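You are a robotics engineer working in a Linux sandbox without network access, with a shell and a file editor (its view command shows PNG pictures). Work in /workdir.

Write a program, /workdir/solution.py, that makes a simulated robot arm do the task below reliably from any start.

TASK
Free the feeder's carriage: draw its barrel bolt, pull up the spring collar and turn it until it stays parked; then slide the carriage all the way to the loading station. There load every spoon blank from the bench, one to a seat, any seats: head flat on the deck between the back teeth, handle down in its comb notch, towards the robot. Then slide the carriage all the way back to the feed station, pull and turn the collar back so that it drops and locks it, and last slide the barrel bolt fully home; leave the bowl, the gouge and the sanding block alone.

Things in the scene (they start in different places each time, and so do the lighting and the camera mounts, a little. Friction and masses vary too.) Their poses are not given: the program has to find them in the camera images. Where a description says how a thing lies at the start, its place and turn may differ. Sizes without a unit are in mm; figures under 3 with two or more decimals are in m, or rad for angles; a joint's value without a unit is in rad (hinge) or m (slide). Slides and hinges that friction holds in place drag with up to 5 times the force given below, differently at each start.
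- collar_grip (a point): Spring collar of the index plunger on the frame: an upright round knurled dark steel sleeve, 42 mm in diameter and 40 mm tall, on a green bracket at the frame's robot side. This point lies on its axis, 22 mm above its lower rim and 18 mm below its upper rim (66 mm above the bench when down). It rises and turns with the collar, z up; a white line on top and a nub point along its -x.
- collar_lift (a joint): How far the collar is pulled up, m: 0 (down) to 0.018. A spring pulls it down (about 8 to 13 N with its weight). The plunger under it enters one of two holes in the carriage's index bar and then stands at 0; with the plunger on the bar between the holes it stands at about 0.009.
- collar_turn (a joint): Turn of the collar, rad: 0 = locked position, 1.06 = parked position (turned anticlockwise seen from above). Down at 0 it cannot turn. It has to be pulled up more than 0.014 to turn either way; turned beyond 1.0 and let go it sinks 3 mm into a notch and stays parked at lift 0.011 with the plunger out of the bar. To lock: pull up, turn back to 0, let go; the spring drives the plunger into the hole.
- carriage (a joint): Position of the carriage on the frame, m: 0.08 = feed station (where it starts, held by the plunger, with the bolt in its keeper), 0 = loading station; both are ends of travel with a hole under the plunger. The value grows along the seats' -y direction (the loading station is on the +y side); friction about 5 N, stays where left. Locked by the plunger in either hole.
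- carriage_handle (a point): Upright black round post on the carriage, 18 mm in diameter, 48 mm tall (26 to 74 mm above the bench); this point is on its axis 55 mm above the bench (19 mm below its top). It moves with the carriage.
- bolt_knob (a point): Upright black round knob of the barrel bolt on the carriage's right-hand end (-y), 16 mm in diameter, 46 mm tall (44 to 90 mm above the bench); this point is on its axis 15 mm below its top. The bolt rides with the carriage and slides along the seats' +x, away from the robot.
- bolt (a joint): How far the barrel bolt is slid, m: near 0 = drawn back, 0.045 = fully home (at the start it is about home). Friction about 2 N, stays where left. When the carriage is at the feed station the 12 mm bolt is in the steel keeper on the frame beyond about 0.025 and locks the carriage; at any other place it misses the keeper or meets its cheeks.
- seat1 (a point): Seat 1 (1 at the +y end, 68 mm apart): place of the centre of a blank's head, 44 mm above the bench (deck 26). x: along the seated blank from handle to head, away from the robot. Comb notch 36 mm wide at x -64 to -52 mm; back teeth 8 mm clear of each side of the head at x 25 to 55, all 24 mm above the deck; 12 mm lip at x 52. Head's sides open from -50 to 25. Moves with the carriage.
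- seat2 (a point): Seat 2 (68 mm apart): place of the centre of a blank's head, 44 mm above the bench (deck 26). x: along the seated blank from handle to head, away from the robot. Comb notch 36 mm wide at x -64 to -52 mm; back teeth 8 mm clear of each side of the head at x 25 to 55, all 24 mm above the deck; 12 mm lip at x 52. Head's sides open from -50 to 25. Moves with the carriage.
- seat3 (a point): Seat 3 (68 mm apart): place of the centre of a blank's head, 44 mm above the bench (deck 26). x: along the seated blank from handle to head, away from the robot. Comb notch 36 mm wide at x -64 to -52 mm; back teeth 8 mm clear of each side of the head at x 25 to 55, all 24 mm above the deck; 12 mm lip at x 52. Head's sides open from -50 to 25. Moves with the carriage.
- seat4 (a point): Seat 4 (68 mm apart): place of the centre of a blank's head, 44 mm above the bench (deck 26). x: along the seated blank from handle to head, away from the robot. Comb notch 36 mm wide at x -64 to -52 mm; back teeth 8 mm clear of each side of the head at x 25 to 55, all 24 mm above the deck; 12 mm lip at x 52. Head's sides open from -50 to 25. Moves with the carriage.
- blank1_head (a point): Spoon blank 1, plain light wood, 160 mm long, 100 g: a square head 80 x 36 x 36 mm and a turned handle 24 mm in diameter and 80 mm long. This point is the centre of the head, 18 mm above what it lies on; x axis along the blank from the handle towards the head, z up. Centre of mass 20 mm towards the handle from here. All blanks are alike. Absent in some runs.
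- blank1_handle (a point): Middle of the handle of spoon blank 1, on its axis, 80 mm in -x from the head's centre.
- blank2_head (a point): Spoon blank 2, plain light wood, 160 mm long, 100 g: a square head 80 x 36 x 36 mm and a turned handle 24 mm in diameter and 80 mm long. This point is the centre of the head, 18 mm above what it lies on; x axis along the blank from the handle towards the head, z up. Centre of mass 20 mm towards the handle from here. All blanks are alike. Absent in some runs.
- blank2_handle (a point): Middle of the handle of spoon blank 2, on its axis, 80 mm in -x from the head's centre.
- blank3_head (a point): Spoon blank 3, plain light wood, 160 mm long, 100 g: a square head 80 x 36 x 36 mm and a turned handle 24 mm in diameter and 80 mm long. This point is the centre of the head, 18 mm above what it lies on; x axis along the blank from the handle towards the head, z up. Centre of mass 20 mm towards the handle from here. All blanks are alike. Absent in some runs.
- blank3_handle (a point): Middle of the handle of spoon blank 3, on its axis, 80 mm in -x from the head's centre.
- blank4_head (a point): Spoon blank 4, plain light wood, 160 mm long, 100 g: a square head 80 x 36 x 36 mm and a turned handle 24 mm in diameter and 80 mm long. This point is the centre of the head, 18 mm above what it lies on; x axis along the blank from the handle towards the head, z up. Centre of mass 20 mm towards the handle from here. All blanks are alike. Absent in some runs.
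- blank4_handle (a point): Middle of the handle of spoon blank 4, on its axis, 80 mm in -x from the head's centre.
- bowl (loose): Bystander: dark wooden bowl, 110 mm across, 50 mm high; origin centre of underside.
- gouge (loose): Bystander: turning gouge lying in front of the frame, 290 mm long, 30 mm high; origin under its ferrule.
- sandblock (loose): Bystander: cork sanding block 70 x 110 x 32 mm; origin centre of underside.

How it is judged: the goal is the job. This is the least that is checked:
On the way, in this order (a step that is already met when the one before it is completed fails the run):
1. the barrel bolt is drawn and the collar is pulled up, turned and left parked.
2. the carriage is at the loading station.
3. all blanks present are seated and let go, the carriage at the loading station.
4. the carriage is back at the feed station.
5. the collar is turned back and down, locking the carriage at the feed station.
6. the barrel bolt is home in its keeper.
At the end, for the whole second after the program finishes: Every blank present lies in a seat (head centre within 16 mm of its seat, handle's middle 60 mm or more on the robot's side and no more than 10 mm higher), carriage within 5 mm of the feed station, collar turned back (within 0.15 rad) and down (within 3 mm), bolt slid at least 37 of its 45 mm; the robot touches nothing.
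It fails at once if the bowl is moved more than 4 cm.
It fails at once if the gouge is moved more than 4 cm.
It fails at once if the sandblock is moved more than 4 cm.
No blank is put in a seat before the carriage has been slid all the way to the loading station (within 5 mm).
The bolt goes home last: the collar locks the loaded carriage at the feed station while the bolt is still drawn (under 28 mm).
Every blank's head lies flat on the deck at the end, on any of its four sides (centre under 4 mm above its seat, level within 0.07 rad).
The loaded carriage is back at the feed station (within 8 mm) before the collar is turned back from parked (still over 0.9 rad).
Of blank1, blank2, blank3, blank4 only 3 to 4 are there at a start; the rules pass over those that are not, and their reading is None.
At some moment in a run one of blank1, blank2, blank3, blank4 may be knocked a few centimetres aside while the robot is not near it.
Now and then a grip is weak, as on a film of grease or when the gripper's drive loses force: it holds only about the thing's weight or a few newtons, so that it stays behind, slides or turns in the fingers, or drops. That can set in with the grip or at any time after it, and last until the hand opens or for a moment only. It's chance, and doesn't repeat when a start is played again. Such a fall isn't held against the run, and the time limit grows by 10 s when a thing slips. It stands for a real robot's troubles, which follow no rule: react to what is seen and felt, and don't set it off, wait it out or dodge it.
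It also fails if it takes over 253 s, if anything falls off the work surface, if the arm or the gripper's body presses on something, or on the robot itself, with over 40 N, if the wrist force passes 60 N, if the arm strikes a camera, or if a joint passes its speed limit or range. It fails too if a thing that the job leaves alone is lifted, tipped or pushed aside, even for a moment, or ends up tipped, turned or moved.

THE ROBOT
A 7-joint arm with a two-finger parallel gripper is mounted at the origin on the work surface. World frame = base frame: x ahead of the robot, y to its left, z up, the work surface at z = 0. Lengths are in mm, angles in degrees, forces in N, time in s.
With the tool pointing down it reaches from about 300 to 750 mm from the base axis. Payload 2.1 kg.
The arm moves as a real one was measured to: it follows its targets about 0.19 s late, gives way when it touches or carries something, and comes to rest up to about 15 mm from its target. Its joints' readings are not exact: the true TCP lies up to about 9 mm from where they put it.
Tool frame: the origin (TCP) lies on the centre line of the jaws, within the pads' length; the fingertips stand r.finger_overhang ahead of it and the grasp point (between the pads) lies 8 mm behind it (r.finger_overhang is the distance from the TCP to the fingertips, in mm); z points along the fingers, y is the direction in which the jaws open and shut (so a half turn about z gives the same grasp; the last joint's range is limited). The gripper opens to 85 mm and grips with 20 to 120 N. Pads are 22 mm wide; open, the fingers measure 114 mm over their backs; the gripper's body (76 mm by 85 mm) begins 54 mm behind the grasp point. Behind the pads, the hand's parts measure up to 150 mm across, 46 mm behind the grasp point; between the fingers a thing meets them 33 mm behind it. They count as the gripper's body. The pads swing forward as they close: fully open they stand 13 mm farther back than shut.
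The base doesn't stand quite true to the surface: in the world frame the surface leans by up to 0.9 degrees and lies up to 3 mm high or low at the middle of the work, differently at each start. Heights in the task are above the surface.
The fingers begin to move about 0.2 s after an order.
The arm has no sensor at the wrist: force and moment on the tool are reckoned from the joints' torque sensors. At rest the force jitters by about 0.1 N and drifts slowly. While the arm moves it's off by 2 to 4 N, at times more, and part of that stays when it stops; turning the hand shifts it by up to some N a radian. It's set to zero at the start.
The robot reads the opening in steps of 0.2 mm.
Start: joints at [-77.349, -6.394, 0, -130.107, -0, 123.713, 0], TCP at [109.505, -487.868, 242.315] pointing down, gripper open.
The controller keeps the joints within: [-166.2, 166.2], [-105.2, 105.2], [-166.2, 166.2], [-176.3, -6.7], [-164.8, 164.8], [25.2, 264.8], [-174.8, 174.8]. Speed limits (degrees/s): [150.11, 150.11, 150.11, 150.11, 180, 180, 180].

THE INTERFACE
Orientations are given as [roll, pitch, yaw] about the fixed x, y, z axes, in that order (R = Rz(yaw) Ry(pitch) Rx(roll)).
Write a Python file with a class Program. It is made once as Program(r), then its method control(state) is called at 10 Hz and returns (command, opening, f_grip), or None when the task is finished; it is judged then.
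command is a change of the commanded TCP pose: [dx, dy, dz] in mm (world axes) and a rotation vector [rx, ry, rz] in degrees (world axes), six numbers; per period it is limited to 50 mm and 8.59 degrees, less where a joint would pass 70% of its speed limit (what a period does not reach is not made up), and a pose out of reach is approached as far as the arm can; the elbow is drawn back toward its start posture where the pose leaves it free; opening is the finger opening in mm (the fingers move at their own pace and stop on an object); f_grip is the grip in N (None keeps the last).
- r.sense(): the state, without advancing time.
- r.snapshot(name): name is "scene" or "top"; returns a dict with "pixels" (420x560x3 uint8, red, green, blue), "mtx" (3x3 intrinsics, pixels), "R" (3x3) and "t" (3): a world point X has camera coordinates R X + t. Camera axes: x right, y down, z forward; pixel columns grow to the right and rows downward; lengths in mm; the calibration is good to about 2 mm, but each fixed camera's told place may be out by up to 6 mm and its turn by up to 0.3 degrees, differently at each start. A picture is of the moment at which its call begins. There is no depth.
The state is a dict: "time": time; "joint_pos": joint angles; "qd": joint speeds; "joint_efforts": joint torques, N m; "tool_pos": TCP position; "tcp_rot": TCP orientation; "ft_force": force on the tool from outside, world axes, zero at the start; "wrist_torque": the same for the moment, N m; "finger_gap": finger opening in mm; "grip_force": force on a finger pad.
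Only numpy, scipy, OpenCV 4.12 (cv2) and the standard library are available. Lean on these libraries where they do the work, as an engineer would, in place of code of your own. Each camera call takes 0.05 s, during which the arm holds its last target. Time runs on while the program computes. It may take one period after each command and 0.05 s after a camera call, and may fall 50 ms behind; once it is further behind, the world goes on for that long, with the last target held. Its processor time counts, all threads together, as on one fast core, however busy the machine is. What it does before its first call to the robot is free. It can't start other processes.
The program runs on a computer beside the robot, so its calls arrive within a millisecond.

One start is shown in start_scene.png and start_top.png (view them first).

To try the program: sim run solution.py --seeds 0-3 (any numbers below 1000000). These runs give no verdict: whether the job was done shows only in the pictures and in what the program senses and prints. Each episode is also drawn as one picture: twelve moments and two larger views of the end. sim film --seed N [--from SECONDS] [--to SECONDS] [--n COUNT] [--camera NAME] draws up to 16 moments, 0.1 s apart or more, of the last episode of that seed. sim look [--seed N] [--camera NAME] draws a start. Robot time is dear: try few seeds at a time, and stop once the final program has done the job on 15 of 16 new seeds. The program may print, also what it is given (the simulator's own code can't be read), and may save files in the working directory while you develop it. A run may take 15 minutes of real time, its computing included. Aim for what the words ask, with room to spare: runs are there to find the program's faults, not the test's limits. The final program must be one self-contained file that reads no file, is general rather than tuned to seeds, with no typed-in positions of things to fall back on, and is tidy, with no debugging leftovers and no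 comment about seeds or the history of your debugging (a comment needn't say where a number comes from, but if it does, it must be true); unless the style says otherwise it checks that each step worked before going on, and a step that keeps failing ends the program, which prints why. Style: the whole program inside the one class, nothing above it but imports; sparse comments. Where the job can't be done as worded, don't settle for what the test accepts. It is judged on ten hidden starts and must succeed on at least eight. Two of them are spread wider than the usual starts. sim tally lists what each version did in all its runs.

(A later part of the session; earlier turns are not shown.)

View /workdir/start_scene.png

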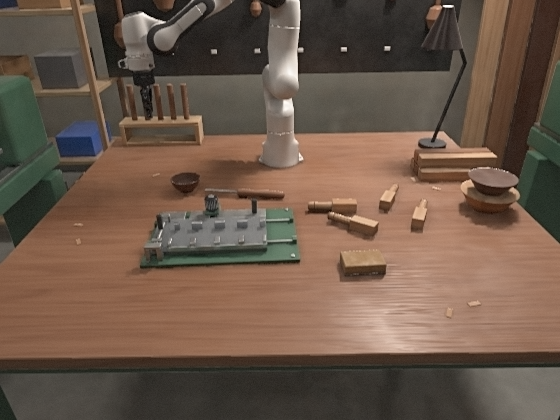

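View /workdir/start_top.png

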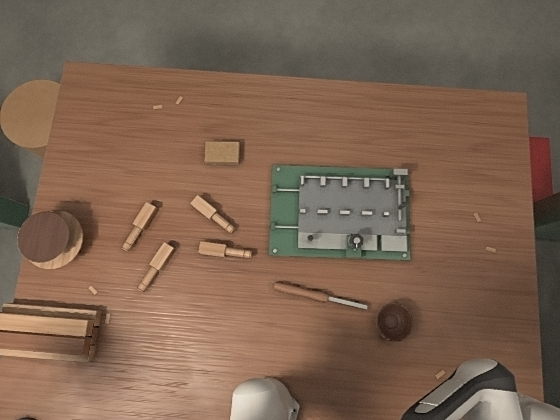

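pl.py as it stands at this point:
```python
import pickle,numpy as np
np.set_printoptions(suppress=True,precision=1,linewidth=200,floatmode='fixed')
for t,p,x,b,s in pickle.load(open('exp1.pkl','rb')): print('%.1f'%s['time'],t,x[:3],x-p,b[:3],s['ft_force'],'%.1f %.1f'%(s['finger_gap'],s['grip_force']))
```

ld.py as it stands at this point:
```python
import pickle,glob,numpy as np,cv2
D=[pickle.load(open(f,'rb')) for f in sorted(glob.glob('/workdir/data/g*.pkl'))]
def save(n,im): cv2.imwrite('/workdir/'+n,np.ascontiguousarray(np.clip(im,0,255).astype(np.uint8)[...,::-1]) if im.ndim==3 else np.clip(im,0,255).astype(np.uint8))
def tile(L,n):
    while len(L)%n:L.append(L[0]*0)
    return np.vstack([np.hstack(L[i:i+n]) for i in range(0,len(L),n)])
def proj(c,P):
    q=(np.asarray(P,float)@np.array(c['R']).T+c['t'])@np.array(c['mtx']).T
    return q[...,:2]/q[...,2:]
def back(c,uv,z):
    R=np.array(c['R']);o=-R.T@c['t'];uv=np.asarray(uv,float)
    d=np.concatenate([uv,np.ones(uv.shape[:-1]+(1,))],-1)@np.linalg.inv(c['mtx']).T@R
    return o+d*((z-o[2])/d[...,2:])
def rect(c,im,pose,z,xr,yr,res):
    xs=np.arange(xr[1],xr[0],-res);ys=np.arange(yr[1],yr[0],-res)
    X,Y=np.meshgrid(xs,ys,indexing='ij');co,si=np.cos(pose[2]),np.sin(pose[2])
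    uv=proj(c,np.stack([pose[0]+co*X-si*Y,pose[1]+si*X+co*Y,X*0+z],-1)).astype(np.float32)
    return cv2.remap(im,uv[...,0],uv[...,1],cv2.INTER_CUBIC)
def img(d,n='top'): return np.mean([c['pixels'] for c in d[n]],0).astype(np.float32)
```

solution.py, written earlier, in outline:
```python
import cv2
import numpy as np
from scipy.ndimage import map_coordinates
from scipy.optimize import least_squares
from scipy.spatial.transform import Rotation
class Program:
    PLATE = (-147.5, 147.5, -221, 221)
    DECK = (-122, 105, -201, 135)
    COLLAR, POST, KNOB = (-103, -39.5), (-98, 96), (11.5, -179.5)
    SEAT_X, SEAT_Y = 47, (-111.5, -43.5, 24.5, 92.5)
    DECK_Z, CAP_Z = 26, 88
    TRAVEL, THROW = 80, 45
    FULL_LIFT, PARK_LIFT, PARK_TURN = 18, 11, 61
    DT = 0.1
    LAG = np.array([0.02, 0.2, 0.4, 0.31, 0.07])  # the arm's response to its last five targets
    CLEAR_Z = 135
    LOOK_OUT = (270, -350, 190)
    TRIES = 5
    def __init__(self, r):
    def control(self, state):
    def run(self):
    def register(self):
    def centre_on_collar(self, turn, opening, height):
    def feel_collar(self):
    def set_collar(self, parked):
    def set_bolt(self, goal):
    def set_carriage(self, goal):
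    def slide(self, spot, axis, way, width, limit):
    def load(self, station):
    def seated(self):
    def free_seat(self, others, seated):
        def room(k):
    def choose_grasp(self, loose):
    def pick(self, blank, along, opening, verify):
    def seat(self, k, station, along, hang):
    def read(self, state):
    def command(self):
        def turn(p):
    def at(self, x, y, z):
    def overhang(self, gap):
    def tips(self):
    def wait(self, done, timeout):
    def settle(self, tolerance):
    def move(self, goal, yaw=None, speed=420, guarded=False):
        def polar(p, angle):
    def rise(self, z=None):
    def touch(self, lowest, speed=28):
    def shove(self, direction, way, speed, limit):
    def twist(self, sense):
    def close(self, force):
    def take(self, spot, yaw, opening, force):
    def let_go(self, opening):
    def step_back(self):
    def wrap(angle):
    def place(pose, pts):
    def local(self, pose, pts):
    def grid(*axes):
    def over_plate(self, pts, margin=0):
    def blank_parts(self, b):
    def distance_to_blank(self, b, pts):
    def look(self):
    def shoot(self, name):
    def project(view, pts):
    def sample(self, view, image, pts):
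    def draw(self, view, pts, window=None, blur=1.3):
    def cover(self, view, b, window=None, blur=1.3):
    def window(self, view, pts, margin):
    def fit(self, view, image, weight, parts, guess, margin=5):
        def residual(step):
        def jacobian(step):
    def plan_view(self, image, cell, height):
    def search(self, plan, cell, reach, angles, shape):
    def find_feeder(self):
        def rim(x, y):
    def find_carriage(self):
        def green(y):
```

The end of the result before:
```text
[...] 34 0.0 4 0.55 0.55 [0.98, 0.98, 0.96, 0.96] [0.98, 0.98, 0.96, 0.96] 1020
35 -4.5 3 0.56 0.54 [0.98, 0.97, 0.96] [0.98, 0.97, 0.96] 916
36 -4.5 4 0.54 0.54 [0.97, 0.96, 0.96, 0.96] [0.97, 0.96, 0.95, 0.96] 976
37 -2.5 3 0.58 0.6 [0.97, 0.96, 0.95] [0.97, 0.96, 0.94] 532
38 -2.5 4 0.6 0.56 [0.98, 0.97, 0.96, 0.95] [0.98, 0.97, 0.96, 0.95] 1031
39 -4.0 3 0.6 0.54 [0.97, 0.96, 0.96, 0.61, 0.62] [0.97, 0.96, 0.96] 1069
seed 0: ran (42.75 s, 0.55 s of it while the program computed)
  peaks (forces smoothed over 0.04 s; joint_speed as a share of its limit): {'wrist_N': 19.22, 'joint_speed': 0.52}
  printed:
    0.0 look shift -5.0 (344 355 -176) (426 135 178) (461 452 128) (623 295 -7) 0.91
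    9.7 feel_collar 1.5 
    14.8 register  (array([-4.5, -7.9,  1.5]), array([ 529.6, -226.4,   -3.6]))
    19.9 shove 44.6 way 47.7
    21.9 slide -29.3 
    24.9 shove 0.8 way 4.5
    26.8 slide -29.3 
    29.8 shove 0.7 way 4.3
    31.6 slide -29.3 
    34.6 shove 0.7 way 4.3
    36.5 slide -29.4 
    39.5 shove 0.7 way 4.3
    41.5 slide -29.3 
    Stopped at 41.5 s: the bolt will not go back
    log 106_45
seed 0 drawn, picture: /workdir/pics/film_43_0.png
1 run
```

```bash
cd /workdir; cat > pl.py <<'E'
import pickle,numpy as np,sys
from solution import Program
np.set_printoptions(suppress=True,precision=1,linewidth=220,floatmode='fixed')
d=pickle.load(open(f'data/run_{sys.argv[1]}.pkl','rb'));p=Program(None)
a,b=float(sys.argv[2]),float(sys.argv[3]);k=int(sys.argv[4]) if len(sys.argv)>4 else 1
for t,n,x,r,bi,w,g,gf,q in d['log'][::k]:
    if a<=t<=b: print('%.1f'%t,'/'.join(n.split('/')[-2:]),p.local(d['feeder'],x[:3]-d['offset']),x[3:]-[0,0,d['feeder'][2]],'e',(x-r)[[0,1,2,5]],'F',w[:3],'%.2f g%.1f %.0f'%(w[5],g,gf))
E
python3 pl.py 106_45 2 22
```

```bash
cd /workdir; cat > m4.py <<'E'
from ld import *
from solution import Program
class R:
    def __init__(s,d):s.d=d;s.k=0
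    def snapshot(s,n):s.k+=1;return s.d[n][s.k%2]
L=[];M=[]
for d in D:
    p=Program(R(d));p.find_feeder();f=np.r_[p.feeder[:2],np.radians(p.feeder[2])]
    A=rect(d['top'][0],img(d),f,26,(-140,-60),(-230,230),1/3)
    M.append(A);L.append(A[::3])
save('a.png',np.vstack(L[:20]+[np.mean(M,0)]))
np.set_printoptions(suppress=True,precision=0,linewidth=200)
m=np.mean(M,0)[80:160].mean((0,2));g=np.diff(m);y=230-(np.arange(len(g))+.5)/3
for a,b in((120,145),(-210,-190),(-130,-115),(-115,-100)):
    k=(y>a)&(y<b);print(y[k][abs(g[k]).argmax()])
E
python3 m4.py
```

View /workdir/a.png

```text
2.0 take/move [-139.8  -86.9  148.8] [  0.0  -0.2 -13.4] e [-44.2 -52.9  20.3 -13.4] F [-3.5 -1.7 -0.5] 0.13 g85.1 0
2.1 settle/wait [-122.6  -59.8  140.6] [ 0.3 -0.3 -8.1] e [-25.3 -26.9  12.2  -8.1] F [-4.4  0.1 -0.7] 0.22 g85.1 0
2.2 settle/wait [-112.5  -42.1  134.9] [ 0.5 -0.3 -4.7] e [-14.1  -9.8   6.4  -4.7] F [-4.7 -0.6 -0.4] 0.24 g85.1 0
2.4 settle/wait [-108.6  -35.8  132.0] [ 0.6 -0.3 -3.0] e [-9.8 -3.8  3.5 -3.0] F [-4.4 -2.0 -1.7] 0.18 g85.1 0
2.5 settle/wait [-108.5  -36.5  130.8] [ 0.4 -0.3 -2.0] e [-9.8 -4.5  2.4 -2.0] F [-5.3 -1.7 -0.6] 0.23 g85.1 0
2.5 settle/wait [-109.2  -38.7  130.2] [ 0.2 -0.2 -1.3] e [-10.6  -6.7   1.7  -1.3] F [-5.0 -2.3 -0.4] 0.19 g85.1 0
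2.6 settle/wait [-108.8  -38.8  129.7] [ 0.1 -0.2 -0.8] e [-10.2  -6.8   1.2  -0.8] F [-4.6 -2.3 -0.6] 0.17 g85.1 0
2.8 settle/wait [-106.6  -36.7  129.4] [ 0.0 -0.1 -0.4] e [-7.9 -4.9  0.9 -0.4] F [-5.8 -2.7 -0.7] 0.23 g85.1 0
2.9 settle/wait [-103.6  -33.9  129.2] [ 0.0 -0.2  0.1] e [-4.7 -2.2  0.8  0.1] F [-5.8 -3.1 -0.6] 0.23 g85.1 0
3.0 take/move [-101.1  -31.9  129.1] [ 0.0 -0.2  0.4] e [-2.1 -0.4  2.0  0.4] F [-4.8 -2.0  0.0] 0.21 g85.1 0
3.0 take/move [-99.7 -31.3 128.8] [ 0.0 -0.2  0.6] e [-0.7  0.1  5.9  0.6] F [-4.4 -1.8 -1.0] 0.19 g85.1 0
3.1 take/move [-99.5 -31.7 128.2] [ 0.0 -0.2  0.6] e [-0.5 -0.3 12.2  0.6] F [-4.6 -2.4 -1.0] 0.18 g85.1 0
3.2 take/move [-100.0  -32.4  126.6] [ 0.1 -0.1  0.6] e [-1.0 -1.0 18.9  0.6] F [-4.7 -2.4  0.5] 0.19 g85.1 0
3.4 take/move [-99.8 -33.1 123.3] [ 0.0 -0.0  0.5] e [-0.9 -1.7 23.8  0.5] F [-5.7 -2.4  0.6] 0.23 g85.1 0
3.5 take/move [-98.9 -33.4 117.6] [ 0.0 -0.1  0.5] e [-0.0 -2.1 26.4  0.5] F [-6.3 -2.0  1.1] 0.26 g85.1 0
3.5 take/move [-97.9 -33.3 109.8] [ 0.0 -0.0  0.4] e [ 1.0 -2.0 26.9  0.4] F [-6.1 -1.5 -0.2] 0.27 g85.1 0
3.6 take/move [-97.1 -32.9 100.8] [0.1 0.0 0.3] e [ 1.8 -1.6 24.9  0.3] F [-5.4 -1.9 -0.5] 0.23 g85.1 0
3.8 take/move [-96.6 -32.6  91.6] [0.2 0.1 0.2] e [ 2.3 -1.4 19.9  0.2] F [-5.6 -1.5 -1.2] 0.25 g85.1 0
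3.9 take/move [-96.7 -32.4  83.0] [0.2 0.1 0.1] e [ 2.2 -1.1 12.6  0.1] F [-5.7 -2.7  0.5] 0.23 g85.1 0
4.0 take/wait [-97.2 -32.2  76.1] [0.2 0.1 0.1] e [ 1.8 -1.0  5.7  0.1] F [-6.0 -1.9 -0.2] 0.26 g85.1 0
4.0 take/wait [-97.6 -32.1  71.9] [0.2 0.2 0.0] e [ 1.4 -0.8  1.5  0.0] F [-5.6 -1.0 -0.4] 0.25 g85.1 0
4.2 take/close [-97.8 -32.1  70.6] [0.2 0.2 0.0] e [ 1.2 -0.8  0.2  0.0] F [-5.2 -1.2  0.0] 0.23 g85.1 0
4.2 take/close [-97.4 -32.3  70.6] [0.1 0.1 0.0] e [ 1.5 -1.0  0.2  0.0] F [-4.6 -1.6  0.2] 0.20 g85.1 0
4.3 take/close [-97.2 -32.4  70.6] [0.0 0.1 0.1] e [ 1.8 -1.1  0.2  0.1] F [-5.0 -1.7 -0.6] 0.20 g85.1 0
4.5 take/close [-97.2 -32.5  70.6] [-0.0  0.1  0.1] e [ 1.8 -1.2  0.2  0.1] F [-5.0 -1.7 -0.7] 0.22 g72.9 0
4.5 take/close [-97.2 -32.6  70.5] [-0.1  0.1  0.1] e [ 1.7 -1.3  0.1  0.1] F [-5.0 -1.8 -0.3] 0.22 g58.6 0
4.7 take/close [-97.2 -38.4  72.4] [-0.6 -0.2 -0.2] e [ 1.4 -7.2  2.0 -0.2] F [-5.5 -7.6  1.9] 0.26 g43.5 3
4.8 take/close [-97.0 -39.5  72.9] [-0.7 -0.3 -0.2] e [ 1.5 -8.2  2.5 -0.2] F [-6.9 -4.4  1.7] 0.21 g41.0 31
4.8 take/close [-97.1 -39.5  72.9] [-0.8 -0.3 -0.2] e [ 1.4 -8.3  2.4 -0.2] F [-6.3 -3.0  3.5] 0.19 g41.0 31
5.0 let_go/wait [-97.0 -39.5  72.9] [-0.8 -0.2 -0.2] e [ 0.0  0.0  0.0 -0.2] F [-6.6 -3.0  3.3] 0.16 g41.0 31
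5.0 let_go/wait [-97.0 -39.5  72.9] [-0.8 -0.2 -0.2] e [-0.0 -0.0  0.0 -0.2] F [-6.6 -2.9  3.2] 0.13 g41.0 31
5.2 let_go/wait [-97.0 -39.7  72.9] [-0.9 -0.2 -0.2] e [-0.0 -0.2  0.1 -0.2] F [-6.4 -0.4  2.3] 0.12 g41.0 31
5.2 let_go/wait [-97.3 -40.0  72.8] [-0.9 -0.2 -0.2] e [-0.3 -0.5 -0.1 -0.2] F [-5.9 -2.1 -0.4] 0.22 g54.2 0
5.3 let_go/wait [-97.6 -40.5  72.7] [-0.9 -0.1 -0.2] e [-0.6 -0.9 -0.1 -0.2] F [-5.6 -1.5 -0.8] 0.22 g68.7 0
5.5 let_go/wait [-97.7 -40.8  72.7] [-1.0 -0.1 -0.3] e [-0.8 -1.2 -0.2 -0.3] F [-5.4 -1.9 -0.4] 0.21 g82.0 0
5.5 rise/move [-97.8 -40.9  72.7] [-1.0 -0.1 -0.3] e [-0.9 -1.3 -2.7 -0.3] F [-5.2 -1.8 -0.5] 0.20 g85.1 0
5.7 rise/move [-97.8 -40.9  72.6] [-1.0 -0.1 -0.2] e [ -0.9  -1.3 -10.3  -0.2] F [-5.5 -1.8 -0.7] 0.21 g85.1 0
5.8 rise/move [-97.6 -40.8  72.7] [-1.0 -0.1 -0.3] e [ -0.6  -1.2 -22.8  -0.3] F [-5.2 -1.7 -0.6] 0.20 g85.1 0
5.8 rise/move [-95.8 -41.1  74.0] [-0.9 -0.3 -0.3] e [  1.1  -1.7 -36.8  -0.3] F [-5.3 -1.0 -1.6] 0.22 g85.1 0
6.0 rise/move [-94.1 -41.8  78.2] [-0.7 -0.4 -0.3] e [  2.7  -2.4 -45.2  -0.3] F [-4.9 -2.3 -2.4] 0.18 g85.1 0
6.0 rise/move [-93.1 -42.7  88.0] [-0.5 -0.2 -0.3] e [  3.7  -3.4 -43.0  -0.3] F [-5.6 -1.8 -2.1] 0.23 g85.1 0
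6.2 rise/move [-92.5 -43.5 102.7] [-0.4 -0.1 -0.2] e [  4.3  -4.2 -30.7  -0.2] F [-4.5 -1.5 -0.9] 0.20 g85.1 0
6.2 rise/wait [-92.5 -43.5 118.6] [-0.4 -0.1 -0.2] e [  4.3  -4.3 -14.8  -0.2] F [-5.3 -1.8 -0.8] 0.22 g85.1 0
6.3 feel_collar/move [-93.2 -42.7 131.0] [-0.5 -0.3 -0.1] e [ 4.0 -3.4 -2.0 -0.1] F [-4.8 -1.8  0.0] 0.19 g85.1 0
6.5 feel_collar/move [-93.6 -41.7 137.6] [-0.5 -0.3 -0.1] e [ 4.3 -2.4  5.4 -0.1] F [-5.3 -1.9  0.1] 0.20 g85.1 0
6.5 feel_collar/move [-94.4 -40.6 138.1] [-0.4 -0.3 -0.0] e [ 4.2 -1.4  6.6 -0.0] F [-5.1 -2.5 -0.5] 0.21 g85.1 0
6.7 feel_collar/move [-97.1 -39.4 135.7] [-0.2 -0.0  0.0] e [ 2.0 -0.1  4.7  0.0] F [-4.7 -2.0 -0.3] 0.19 g72.9 0
6.8 feel_collar/wait [-100.1  -38.6  133.3] [0.0 0.2 0.0] e [-1.0  1.0  2.3  0.0] F [-5.2 -1.6 -0.4] 0.23 g58.6 0
6.8 feel_collar/wait [-101.9  -38.3  132.0] [ 0.2  0.4 -0.0] e [-2.8  1.4  0.9 -0.0] F [-5.5 -1.6 -1.1] 0.24 g43.5 0
7.0 feel_collar/wait [-102.3  -38.4  131.8] [ 0.2  0.4 -0.0] e [-3.2  1.3  0.7 -0.0] F [-5.5 -1.4 -0.1] 0.24 g27.7 0
7.0 feel_collar/wait [-102.2  -38.2  131.7] [ 0.2  0.4 -0.0] e [-3.1  1.5  0.7 -0.0] F [-5.6 -1.6 -0.6] 0.24 g11.8 0
7.2 feel_collar/touch [-102.0  -37.9  131.7] [0.2 0.4 0.0] e [-2.9  1.8  3.5  0.0] F [-5.8 -1.4 -0.2] 0.25 g0.2 0
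7.2 feel_collar/touch [-101.9  -37.7  131.7] [0.2 0.4 0.0] e [-2.8  2.0  6.3  0.0] F [-5.3 -1.3 -0.6] 0.23 g0.0 0
7.3 feel_collar/touch [-102.0  -37.6  131.5] [0.2 0.4 0.0] e [-2.8  2.1  8.9  0.0] F [-5.2 -1.5 -0.2] 0.23 g0.0 0
7.5 feel_collar/touch [-102.3  -37.5  130.4] [0.3 0.5 0.0] e [-3.1  2.2 10.6  0.0] F [-4.8 -2.5 -0.8] 0.20 g0.0 0
7.5 feel_collar/touch [-102.0  -37.8  128.5] [0.3 0.5 0.0] e [-2.9  1.9 11.4  0.0] F [-4.5 -1.2  0.0] 0.20 g0.0 0
7.7 feel_collar/touch [-101.2  -38.2  125.7] [0.3 0.4 0.0] e [-2.1  1.4 11.5  0.0] F [-4.4 -1.6 -0.1] 0.18 g0.0 0
7.8 feel_collar/touch [-100.3  -38.7  122.6] [0.2 0.3 0.0] e [-1.2  0.9 11.2  0.0] F [-4.6 -1.4 -0.4] 0.20 g0.0 0
7.8 feel_collar/touch [-99.5 -39.1 119.4] [0.2 0.2 0.0] e [-0.4  0.5 10.8  0.0] F [-4.6 -1.8  0.4] 0.19 g0.0 0
8.0 feel_collar/touch [-98.9 -39.3 116.5] [0.2 0.1 0.0] e [ 0.2  0.2 10.6  0.0] F [-5.3 -2.0  0.0] 0.22 g0.0 0
8.1 feel_collar/touch [-98.4 -39.5 113.7] [0.2 0.1 0.0] e [ 0.7 -0.1 10.6  0.0] F [-4.6 -1.4  0.3] 0.20 g0.0 0
8.2 feel_collar/touch [-98.0 -39.6 111.0] [0.2 0.0 0.0] e [ 1.0 -0.2 10.7  0.0] F [-5.0 -1.8  0.4] 0.22 g0.0 0
8.2 feel_collar/touch [-98.0 -39.6 108.2] [ 0.1  0.0 -0.0] e [ 1.0 -0.2 10.8 -0.0] F [-5.9 -2.6  0.8] 0.25 g0.0 0
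8.3 feel_collar/touch [-98.3 -39.5 105.4] [ 0.1 -0.0 -0.0] e [ 0.8 -0.0 10.8 -0.0] F [-5.6 -2.9  1.0] 0.22 g0.0 0
8.4 feel_collar/touch [-98.5 -39.3 102.6] [ 0.1 -0.0 -0.0] e [ 0.5  0.1 10.8 -0.0] F [-5.5 -2.0  0.8] 0.24 g0.0 0
8.6 feel_collar/touch [-98.7 -39.2  99.9] [ 0.1 -0.1 -0.0] e [ 0.4  0.3 10.9 -0.0] F [-5.2 -1.5  0.3] 0.22 g0.0 0
8.7 feel_collar/touch [-98.5 -39.4  99.1] [ 0.1 -0.1 -0.0] e [ 0.6  0.1 12.8 -0.0] F [-7.3 -1.1  4.6] 0.21 g-0.0 2
8.8 feel_collar/touch [-98.5 -39.4  99.0] [ 0.1 -0.1 -0.0] e [ 0.6  0.1 15.6 -0.0] F [-7.5 -0.8  6.9] 0.23 g-0.0 4
8.8 rise/move [-98.5 -39.4  99.0] [ 0.1 -0.1 -0.0] e [ 0.6  0.1 -0.2 -0.0] F [-8.2 -0.3  9.1] 0.22 g-0.0 5
8.9 rise/move [-98.5 -39.4  99.0] [ 0.0 -0.1  0.0] e [ 0.6  0.1 -6.9  0.0] F [-8.9  0.1 11.1] 0.23 g-0.0 6
9.1 rise/move [-98.4 -39.4  99.1] [ 0.0 -0.1  0.0] e [  0.6   0.1 -15.6   0.0] F [-8.3 -0.5  6.7] 0.23 g-0.0 3
9.2 rise/move [-98.4 -39.4  99.1] [ 0.0 -0.1  0.0] e [  0.6   0.1 -22.1   0.0] F [-7.9 -0.6  4.4] 0.22 g-0.0 2
9.2 rise/move [-98.3 -39.4  99.3] [ 0.0 -0.2  0.0] e [  0.7   0.0 -24.2   0.0] F [-5.7 -2.2 -0.0] 0.23 g-0.0 0
9.3 rise/wait [-97.9 -39.9 100.5] [-0.1 -0.3 -0.0] e [  1.1  -0.4 -23.0  -0.0] F [-4.6 -1.8 -1.1] 0.19 g0.0 0
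9.4 rise/wait [-96.4 -40.9 104.4] [-0.3 -0.6 -0.0] e [  2.5  -1.6 -19.1  -0.0] F [-5.9 -2.1 -1.3] 0.24 g0.0 0
9.6 rise/wait [-95.8 -41.5 109.8] [-0.5 -0.8 -0.0] e [  3.1  -2.2 -13.7  -0.0] F [-5.5 -2.3 -1.3] 0.21 g0.0 0
9.7 take/move [-96.2 -41.3 115.3] [-0.5 -0.7 -0.0] e [ 2.7 -2.0 -8.2 -1.3] F [-5.7 -3.3 -0.7] 0.21 g0.0 0
9.8 take/move [-97.2 -40.7 119.9] [-0.4 -0.6  0.0] e [ 1.8 -1.4 -4.0 -5.0] F [-5.1 -3.2 -1.0] 0.17 g0.0 0
9.8 take/move [-98.1 -40.0 122.8] [-0.3 -0.4  0.5] e [  0.9  -0.6  -1.5 -10.7] F [-4.5 -2.4  0.0] 0.18 g0.0 0
9.9 take/move [-98.7 -39.5 123.9] [-0.3 -0.3  2.6] e [  0.3  -0.0  -0.9 -16.1] F [-5.2 -3.2 -0.2] 0.20 g13.2 0
10.1 take/move [-99.2 -39.2 123.9] [-0.2 -0.2  6.7] e [ -0.2   0.3  -1.5 -19.6] F [-5.7 -1.5 -0.6] 0.24 g28.4 0
10.2 take/move [-99.6 -39.0 123.8] [-0.1 -0.1 12.4] e [ -0.6   0.6  -2.1 -21.4] F [-4.4 -2.8 -0.2] 0.20 g43.3 0
10.2 take/move [-99.7 -38.9 124.1] [-0.1 -0.0 18.7] e [ -0.6   0.6  -2.4 -22.5] F [-5.4 -3.8 -0.9] 0.26 g58.0 0
10.3 take/move [-99.5 -39.1 124.7] [-0.1  0.0 25.5] e [ -0.4   0.5  -2.3 -23.3] F [-6.1 -4.7 -0.7] 0.32 g72.2 0
10.4 take/move [-99.1 -39.3 125.3] [-0.0  0.1 32.5] e [ -0.1   0.2  -2.3 -23.8] F [-5.7 -3.6 -1.3] 0.32 g84.5 0
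10.6 take/move [-98.8 -39.4 125.8] [-0.0  0.1 39.8] e [  0.2   0.1  -2.3 -23.9] F [-6.0 -5.0 -0.4] 0.37 g85.1 0
10.7 take/move [-98.7 -39.5 126.2] [-0.0  0.1 47.2] e [  0.3  -0.0  -2.4 -24.0] F [-5.0 -6.2 -0.6] 0.37 g85.1 0
10.8 take/move [-98.7 -39.5 126.5] [ 0.0  0.2 54.7] e [  0.4  -0.1  -2.7 -24.1] F [-5.9 -6.3 -1.1] 0.41 g85.1 0
10.8 take/move [-98.7 -39.5 126.9] [ 0.0  0.2 62.2] e [  0.3  -0.0  -2.7 -22.8] F [-5.2 -6.1 -0.7] 0.39 g85.1 0
10.9 take/move [-98.8 -39.5 127.5] [ 0.0  0.2 69.6] e [  0.2  -0.0  -2.4 -19.1] F [-3.8 -7.1 -1.9] 0.40 g85.1 0
11.1 take/move [-98.9 -39.5 128.3] [ 0.0  0.2 76.6] e [  0.1  -0.0  -1.7 -13.4] F [-3.9 -7.7 -1.1] 0.44 g85.1 0
11.2 settle/wait [-99.0 -39.6 129.1] [ 0.0  0.2 82.0] e [ 0.0 -0.1 -0.9 -8.0] F [-4.3 -7.9 -1.5] 0.45 g85.1 0
11.2 settle/wait [-99.0 -39.7 129.7] [ 0.0  0.1 85.4] e [-0.0 -0.2 -0.3 -4.6] F [-4.4 -8.1 -1.4] 0.46 g85.1 0
11.3 take/move [-99.0 -39.7 130.1] [-0.0  0.1 87.3] e [ 0.1 -0.3  1.4 -2.7] F [-4.6 -7.6 -1.7] 0.43 g85.1 0
11.4 take/move [-98.9 -39.8 130.2] [-0.0  0.1 88.4] e [ 0.1 -0.3  5.3 -1.6] F [-3.6 -7.9 -1.7] 0.44 g85.1 0
11.6 take/move [-98.9 -39.8 130.1] [-0.0  0.1 89.2] e [ 0.1 -0.3 11.7 -0.8] F [-3.4 -7.5 -1.5] 0.41 g85.1 0
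11.7 take/move [-98.9 -39.7 130.1] [-0.0  0.1 89.7] e [ 0.1 -0.2 19.5 -0.3] F [-3.4 -7.7 -0.9] 0.42 g85.1 0
11.8 take/move [-99.6 -39.3 129.4] [ 0.1  0.2 89.9] e [-0.6  0.2 26.4 -0.1] F [-2.9 -8.4 -0.5] 0.44 g85.1 0
11.8 take/move [-101.7  -38.1  125.9] [ 0.3  0.5 90.0] e [-2.6  1.5 30.7  0.0] F [-2.8 -8.6 -0.3] 0.45 g85.1 0
11.9 take/move [-103.3  -37.2  119.4] [ 0.5  0.8 90.0] e [-4.1  2.6 31.9  0.0] F [-2.0 -8.1  0.2] 0.43 g85.1 0
12.1 take/move [-103.2  -37.0  110.3] [ 0.5  0.7 90.1] e [-4.0  2.7 29.2  0.1] F [-3.7 -8.1 -0.2] 0.46 g85.1 0
12.2 take/move [-102.2  -37.3   99.8] [ 0.5  0.6 90.1] e [-3.1  2.4 22.6  0.1] F [-2.4 -8.2 -0.3] 0.43 g85.1 0
12.2 take/move [-101.2  -37.6   89.5] [ 0.4  0.4 90.1] e [-2.0  2.1 13.6  0.1] F [-4.2 -7.1  0.2] 0.42 g85.1 0
12.3 take/wait [-100.5  -37.7   81.2] [ 0.5  0.4 90.1] e [-1.4  1.9  5.3  0.1] F [-3.9 -7.4  0.5] 0.43 g85.1 0
12.4 take/wait [-100.2  -37.8   76.3] [ 0.5  0.3 90.1] e [-1.0  1.8  0.3  0.1] F [-3.4 -7.9 -1.0] 0.43 g85.1 0
12.6 take/close [-99.7 -38.0  74.9] [ 0.4  0.2 90.1] e [-0.5  1.5 -1.0  0.1] F [-2.4 -7.8 -0.3] 0.41 g85.1 0
12.7 take/close [-99.0 -38.4  75.2] [ 0.3  0.1 90.1] e [ 0.1  1.1 -0.7  0.1] F [-2.6 -7.6 -0.0] 0.40 g85.1 0
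12.8 take/close [-98.7 -38.7  75.3] [ 0.3  0.0 90.0] e [ 0.4  0.8 -0.6  0.0] F [-2.9 -7.4 -0.2] 0.40 g85.1 0
12.8 take/close [-98.7 -38.9  75.4] [ 0.3 -0.0 90.0] e [ 0.4  0.6 -0.6  0.0] F [-2.5 -7.3 -0.2] 0.38 g72.9 0
12.9 take/close [-98.7 -39.0  75.4] [ 0.3 -0.0 90.0] e [ 0.3  0.4 -0.6  0.0] F [-2.5 -7.7 -0.3] 0.40 g58.6 0
13.1 take/close [-101.5  -39.3   75.6] [ 0.4  0.3 89.9] e [-2.4  0.4 -0.3 -0.1] F [-14.9  -5.2  12.1] 0.43 g43.5 7
13.2 take/close [-103.0  -39.2   75.9] [ 0.5  0.3 89.8] e [-3.9  0.5  0.0 -0.2] F [-6.8 -7.3  6.5] 0.38 g41.0 31
13.2 take/close [-103.0  -39.3   76.0] [ 0.5  0.3 89.8] e [-3.9  0.4  0.1 -0.2] F [-6.7 -6.4  2.4] 0.40 g41.0 30
13.3 let_go/wait [-103.0  -39.3   76.0] [ 0.5  0.3 89.8] e [ 0.0  0.0  0.0 -0.2] F [-6.9 -6.5  2.5] 0.41 g41.0 30
13.4 let_go/wait [-103.0  -39.3   76.0] [ 0.5  0.3 89.8] e [ 0.0  0.0  0.0 -0.2] F [-7.1 -6.4  2.7] 0.40 g41.0 30
13.6 let_go/wait [-103.1  -39.3   76.0] [ 0.5  0.3 89.8] e [-0.1  0.0 -0.0 -0.2] F [-6.4 -6.3  3.5] 0.39 g41.0 30
13.7 let_go/wait [-102.4  -39.7   76.1] [ 0.4  0.2 89.8] e [ 0.6 -0.4  0.1 -0.2] F [-3.6 -9.1 -0.9] 0.49 g54.2 0
13.8 let_go/wait [-101.8  -40.0   76.3] [ 0.3  0.0 89.8] e [ 1.1 -0.8  0.3 -0.2] F [-2.8 -8.5 -0.9] 0.44 g68.5 0
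13.8 let_go/wait [-101.6  -40.1   76.4] [ 0.3  0.0 89.8] e [ 1.3 -0.9  0.3 -0.2] F [-3.1 -8.3 -0.7] 0.44 g82.0 0
13.9 rise/move [-101.6  -40.1   76.4] [ 0.3 -0.0 89.8] e [ 1.4 -0.9 -2.1 -0.2] F [-3.4 -8.1 -0.6] 0.44 g85.1 0
14.1 rise/move [-101.6  -40.1   76.4] [ 0.3 -0.0 89.8] e [ 1.4 -0.9 -9.5 -0.2] F [-3.4 -8.0 -0.6] 0.43 g85.1 0
14.2 rise/move [-101.6  -40.1   76.4] [ 0.3 -0.0 89.8] e [  1.4  -0.9 -21.7  -0.2] F [-3.4 -7.9 -0.6] 0.44 g85.1 0
14.2 rise/move [-101.2  -40.3   77.2] [ 0.2 -0.1 89.8] e [  1.7  -1.1 -35.7  -0.2] F [-3.5 -7.7 -1.1] 0.42 g85.1 0
14.3 rise/move [-99.3 -41.5  81.7] [-0.1 -0.5 89.9] e [  3.5  -2.4 -43.5  -0.1] F [-2.9 -7.7 -2.2] 0.40 g85.1 0
14.4 rise/move [-98.0 -42.4  91.1] [-0.3 -0.9 89.9] e [  4.8  -3.4 -41.4  -0.1] F [-3.4 -8.4 -1.9] 0.41 g85.1 0
14.6 rise/move [-98.5 -42.3 104.9] [-0.4 -0.9 89.9] e [  4.3  -3.3 -30.1  -0.1] F [-4.0 -8.6 -1.8] 0.43 g85.1 0
14.7 rise/wait [-99.7 -41.7 120.0] [-0.4 -0.8 89.9] e [  3.1  -2.6 -15.0  -0.1] F [-2.7 -7.8 -1.7] 0.37 g85.1 0
14.8 take/move [-101.2  -40.7  132.1] [-0.5 -0.8 89.9] e [-2.2  3.0 -2.7 -0.1] F [-3.3 -8.4 -0.8] 0.41 g85.1 0
14.8 take/move [-102.1  -39.9  138.5] [-0.5 -0.7 90.0] e [-14.7  17.5   4.1  -0.0] F [-3.1 -8.3 -0.3] 0.41 g85.1 0
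14.9 take/move [-102.6  -39.9  139.3] [-0.5 -0.6 90.0] e [-33.9  40.9   5.8  -0.0] F [-3.1 -7.8 -1.1] 0.41 g85.1 0
15.1 take/move [-100.5  -43.1  139.2] [-0.4 -0.6 90.0] e [-53.6  66.5   6.7   0.0] F [-4.8 -7.4 -0.1] 0.45 g72.9 0
15.2 take/move [-91.0 -53.6 140.8] [-0.4 -0.6 90.1] e [-65.4  85.4   9.3   0.1] F [-5.5 -6.8 -1.1] 0.45 g58.6 0
15.2 take/move [-73.3 -72.6 143.3] [-0.5 -0.7 90.1] e [-65.3  91.0  12.7   0.1] F [-4.2 -6.6 -0.6] 0.41 g56.1 0
15.3 take/move [-51.0 -98.5 144.5] [-0.6 -0.6 90.1] e [-54.2  79.4  14.4   0.1] F [-3.6 -7.4 -0.8] 0.40 g56.1 0
15.4 take/move [ -29.1 -127.3  141.8] [-0.7 -0.3 90.1] e [-37.2  54.6  11.8   0.1] F [-2.9 -6.9  0.6] 0.36 g56.1 0
15.6 settle/wait [ -11.7 -153.0  134.4] [-0.5  0.2 90.0] e [-21.5  28.0   4.4  -0.0] F [-2.9 -9.3 -0.4] 0.42 g56.1 0
15.7 settle/wait [  -0.2 -170.3  124.5] [-0.2  0.5 89.9] e [-11.1   9.9  -5.5  -0.1] F [-2.3 -9.2 -1.2] 0.40 g56.1 0
15.8 settle/wait [   6.4 -178.5  116.5] [ 0.0  0.7 89.9] e [ -5.1   1.3 -13.5  -0.1] F [-3.1 -8.9 -1.2] 0.43 g56.1 0
15.8 take/move [  10.3 -180.7  114.4] [ 0.2  0.8 90.0] e [ -1.3  -1.1 -14.3  -0.0] F [-4.7 -8.2 -1.3] 0.48 g56.1 0
15.9 take/move [  12.9 -181.4  118.0] [ 0.1  0.7 90.0] e [ 1.3 -2.0 -6.6  0.0] F [-3.9 -7.2 -1.0] 0.43 g56.1 0
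16.1 take/move [  15.5 -182.4  122.6] [ 0.0  0.4 90.0] e [ 3.8 -3.2  4.6  0.0] F [-3.6 -8.1 -0.6] 0.44 g56.1 0
16.1 take/move [  16.5 -182.7  124.9] [-0.0  0.2 90.0] e [ 4.8 -3.5 14.9  0.0] F [-3.8 -7.9 -0.8] 0.43 g56.1 0
16.2 take/move [  16.1 -182.3  124.3] [ 0.0  0.3 90.0] e [ 4.4 -3.1 22.3  0.0] F [-3.6 -8.3  0.3] 0.44 g56.1 0
16.4 take/move [  13.6 -180.5  121.2] [ 0.3  0.6 90.0] e [ 2.0 -1.1 27.2  0.0] F [-4.5 -9.0  0.8] 0.52 g56.1 0
16.4 take/move [   9.9 -177.9  115.9] [ 0.7  1.0 90.0] e [-1.5  1.7 30.0  0.0] F [-2.0 -8.2 -0.1] 0.44 g56.1 0
16.6 take/move [   8.1 -176.6  108.9] [ 0.7  1.1 90.1] e [-3.2  3.2 29.6  0.1] F [-2.8 -7.3  0.4] 0.42 g56.1 0
16.6 take/move [   8.0 -176.4   99.9] [ 0.6  0.8 90.1] e [-3.3  3.3 24.7  0.1] F [-3.5 -7.3 -0.1] 0.43 g56.1 0
16.8 take/move [   8.6 -176.8   90.1] [ 0.4  0.6 90.1] e [-2.7  2.9 16.2  0.1] F [-3.7 -7.7 -0.3] 0.44 g56.1 0
16.9 take/wait [   9.2 -177.3   81.4] [ 0.3  0.5 90.1] e [-2.1  2.4  7.4  0.1] F [-3.4 -7.7  0.5] 0.42 g56.1 0
16.9 take/wait [   9.7 -177.7   75.5] [ 0.2  0.4 90.1] e [-1.7  1.9  1.6  0.1] F [-3.4 -9.3 -1.3] 0.50 g56.1 0
17.1 settle/wait [  10.2 -178.0   73.5] [ 0.2  0.4 90.1] e [-1.2  1.6 -0.5  0.1] F [-3.2 -8.2  0.4] 0.44 g56.1 0
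17.1 take/close [  10.8 -178.4   73.7] [ 0.1  0.2 90.1] e [-0.6  1.1 -0.3  0.1] F [-3.6 -8.1  0.2] 0.43 g56.1 0
17.2 take/close [  11.2 -178.8   73.8] [-0.0  0.1 90.0] e [-0.2  0.8 -0.1  0.0] F [-3.9 -8.1 -0.1] 0.44 g56.1 0
17.4 take/close [  11.3 -179.0   73.9] [-0.0  0.1 90.0] e [-0.1  0.5 -0.0  0.0] F [-3.5 -8.4 -0.1] 0.44 g56.1 0
17.4 take/close [  11.4 -179.1   73.9] [-0.0  0.1 90.0] e [-0.1  0.4 -0.0  0.0] F [-3.6 -8.8 -0.4] 0.47 g42.8 0
17.6 take/close [  11.4 -179.1   73.9] [-0.0  0.0 90.0] e [-0.1  0.4 -0.0  0.0] F [-3.6 -8.9 -0.7] 0.48 g27.7 0
17.6 take/close [  14.3 -179.0   74.4] [-0.2 -0.5 90.0] e [2.9 0.3 0.5 0.0] F [ -8.3 -11.6   2.7] 0.42 g14.1 64
17.8 take/close [  14.2 -179.1   74.4] [-0.1 -0.5 90.0] e [ 2.8  0.2  0.5 -0.0] F [-5.5 -6.8  1.9] 0.39 g14.1 63
17.9 slide/shove [  14.2 -179.1   74.4] [-0.1 -0.5 90.0] e [ 4.5 -0.3  0.0 -0.0] F [-5.5 -6.5  1.6] 0.40 g14.1 63
17.9 slide/shove [  14.2 -179.1   74.4] [-0.1 -0.5 90.0] e [ 9.0 -0.6 -0.0 -0.0] F [-5.3 -6.5  1.5] 0.40 g14.1 63
18.1 slide/shove [  14.2 -179.1   74.4] [-0.1 -0.5 90.0] e [13.5 -0.9  0.0 -0.0] F [-4.8 -6.2  1.5] 0.41 g14.1 63
18.1 slide/shove [  14.1 -179.2   74.4] [-0.1 -0.5 90.0] e [17.8 -1.2 -0.1 -0.0] F [-2.8 -6.2  1.6] 0.39 g14.1 63
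18.2 slide/shove [  13.9 -179.1   74.4] [-0.1 -0.5 90.0] e [22.1 -1.4 -0.1 -0.0] F [-0.4 -7.2  0.2] 0.38 g14.1 63
18.4 slide/shove [  13.8 -179.1   74.4] [-0.1 -0.7 90.0] e [26.5 -1.7 -0.1  0.0] F [ 1.7 -7.8 -0.2] 0.41 g14.1 63
18.4 slide/shove [  13.6 -179.1   74.3] [-0.2 -1.0 90.1] e [30.8 -2.0 -0.1  0.1] F [ 3.6 -8.3  0.5] 0.38 g14.1 64
18.6 slide/shove [  12.0 -179.1   74.3] [-0.3 -1.1 90.1] e [33.7 -2.1 -0.1  0.1] F [ 4.4 -7.6  1.1] 0.34 g14.1 64
18.6 slide/shove [   8.6 -179.1   74.3] [-0.3 -1.1 90.1] e [34.8 -2.2 -0.1  0.1] F [ 4.4 -6.9  0.3] 0.33 g14.1 64
18.8 slide/shove [   4.4 -179.1   74.3] [-0.2 -1.1 90.1] e [35.1 -2.2 -0.1  0.1] F [ 4.1 -7.4 -0.3] 0.34 g14.1 64
18.9 slide/shove [  -0.0 -179.1   74.3] [-0.2 -1.1 90.1] e [35.1 -2.2 -0.1  0.1] F [ 5.2 -7.8  0.1] 0.35 g14.1 64
18.9 slide/shove [  -4.6 -179.1   74.3] [-0.2 -1.1 90.1] e [35.1 -2.2 -0.1  0.1] F [ 5.8 -8.1 -0.2] 0.35 g14.1 64
19.1 slide/shove [  -9.1 -179.0   74.4] [-0.1 -1.1 90.1] e [35.1 -2.1 -0.1  0.1] F [ 6.1 -7.8 -0.1] 0.33 g14.1 64
19.1 slide/shove [ -13.5 -179.0   74.3] [-0.1 -1.1 90.1] e [35.2 -2.1 -0.1  0.1] F [ 5.3 -7.1  0.1] 0.31 g14.1 64
19.2 slide/shove [ -18.0 -179.0   74.4] [-0.1 -1.1 90.1] e [35.2 -2.1 -0.1  0.1] F [ 5.2 -6.4  0.4] 0.29 g14.1 64
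19.4 slide/shove [ -22.5 -179.0   74.4] [-0.1 -1.1 90.1] e [35.2 -2.1 -0.1  0.1] F [ 3.9 -7.7 -0.8] 0.37 g14.1 64
19.4 slide/shove [ -26.9 -178.9   74.4] [-0.1 -1.1 90.1] e [35.3 -2.0 -0.1  0.1] F [ 5.3 -7.1  0.2] 0.32 g14.1 64
19.6 slide/shove [ -30.0 -178.8   74.4] [-0.1 -1.3 90.1] e [36.7 -2.0 -0.0  0.1] F [ 8.6 -9.1 -3.2] 0.25 g14.1 64
19.6 slide/shove [ -30.1 -178.8   74.4] [-0.3 -1.7 90.2] e [41.1 -2.3 -0.1  0.2] F [11.5 -7.6 -0.7] 0.23 g14.1 65
19.8 slide/shove [ -30.2 -178.8   74.3] [-0.5 -2.0 90.3] e [45.4 -2.6 -0.1  0.3] F [13.1 -8.0 -0.7] 0.22 g14.1 66
19.9 slide/move [ -30.3 -178.8   74.3] [-0.7 -2.3 90.3] e [43.5 -2.4 -0.1  0.3] F [15.0 -8.7 -1.7] 0.24 g14.1 67
19.9 slide/move [ -30.4 -178.8   74.3] [-0.8 -2.7 90.3] e [37.8 -1.9 -0.1  0.3] F [16.5 -9.1 -2.3] 0.22 g14.1 68
20.1 slide/move [ -30.4 -178.7   74.3] [-0.9 -2.9 90.3] e [28.5 -1.1 -0.1  0.3] F [15.8 -9.2 -2.2] 0.18 g14.1 69
20.1 slide/move [ -30.3 -178.6   74.3] [-0.9 -2.9 90.3] e [17.2 -0.4 -0.0  0.3] F [ 14.9 -10.3  -2.0] 0.16 g14.1 69
20.2 slide/move [ -30.0 -178.6   74.5] [-0.9 -2.9 90.3] e [ 8.0 -0.0  0.2  0.3] F [ 11.6 -10.7  -3.7] 0.15 g14.1 69
20.4 slide/move [ -29.7 -178.6   74.5] [-0.9 -2.9 90.3] e [2.5 0.1 0.2 0.3] F [  6.5 -10.2  -1.9] 0.16 g14.1 69
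20.4 slide/move [ -29.5 -178.6   74.6] [-0.6 -2.6 90.4] e [0.8 0.2 0.3 0.4] F [  3.3 -10.4  -2.0] 0.17 g14.1 68
20.6 let_go/wait [ -29.3 -178.6   74.6] [-0.3 -2.3 90.4] e [1.0 0.2 0.3 0.4] F [  0.4 -11.1  -1.4] 0.21 g14.1 66
20.6 let_go/wait [ -29.3 -178.6   74.6] [-0.0 -2.0 90.4] e [1.1 0.2 0.3 0.4] F [ -1.1 -10.7  -1.2] 0.21 g14.1 65
20.8 let_go/wait [ -29.3 -178.6   74.6] [ 0.1 -1.8 90.4] e [1.1 0.1 0.3 0.4] F [ -1.6 -10.3  -0.8] 0.20 g14.1 65
20.9 let_go/wait [ -29.1 -178.4   74.4] [ 0.1 -1.8 90.4] e [1.2 0.3 0.1 0.4] F [-2.3 -8.0 -0.2] 0.36 g27.3 0
20.9 let_go/wait [ -28.8 -178.4   74.6] [ 0.1 -1.8 90.5] e [1.5 0.3 0.3 0.5] F [-2.7 -7.8 -0.8] 0.36 g42.4 0
21.1 rise/move [ -28.7 -178.5   74.8] [ 0.1 -1.9 90.5] e [ 1.7  0.2 -2.1  0.5] F [-2.8 -7.9 -0.7] 0.37 g49.9 0
21.1 rise/move [ -28.6 -178.6   74.8] [ 0.1 -1.9 90.5] e [ 1.7  0.1 -9.6  0.5] F [-2.8 -7.8 -0.7] 0.36 g50.1 0
21.2 rise/move [ -29.0 -178.3   75.3] [ 0.2 -1.7 90.4] e [  1.4   0.4 -21.8   0.4] F [-3.0 -8.0 -0.4] 0.38 g50.1 0
21.4 rise/move [ -28.8 -178.1   77.4] [ 0.4 -1.3 90.4] e [  1.6   0.6 -34.8   0.4] F [-3.6 -7.9 -0.4] 0.40 g50.1 0
21.4 rise/move [ -27.0 -178.8   82.3] [ 0.5 -1.0 90.3] e [  3.3  -0.2 -42.6   0.3] F [-4.0 -6.7 -2.6] 0.36 g50.1 0
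21.6 rise/move [ -25.0 -179.8   91.5] [ 0.5 -0.7 90.3] e [  5.3  -1.3 -41.0   0.3] F [-2.5 -7.8 -2.3] 0.38 g50.1 0
21.6 rise/move [ -23.8 -180.5  104.9] [ 0.4 -0.6 90.2] e [  6.4  -2.1 -30.1   0.2] F [-3.1 -7.8 -1.3] 0.41 g50.1 0
21.8 rise/wait [ -24.1 -180.6  119.4] [ 0.2 -0.5 90.2] e [  6.2  -2.2 -15.6   0.2] F [-2.1 -6.3 -0.5] 0.32 g50.1 0
21.9 take/move [ -25.1 -180.3  131.0] [ 0.1 -0.4 90.1] e [ 5.0 -1.7 -3.1  0.1] F [-2.8 -8.1  0.1] 0.42 g50.1 0
21.9 take/move [ -25.9 -180.1  137.4] [ 0.0 -0.4 90.1] e [ 3.9 -1.2  4.9  0.1] F [-3.5 -7.7 -0.4] 0.41 g50.1 0
```

```text
130.5
-203.83333333333331
-126.16666666666669
-111.83333333333331
```

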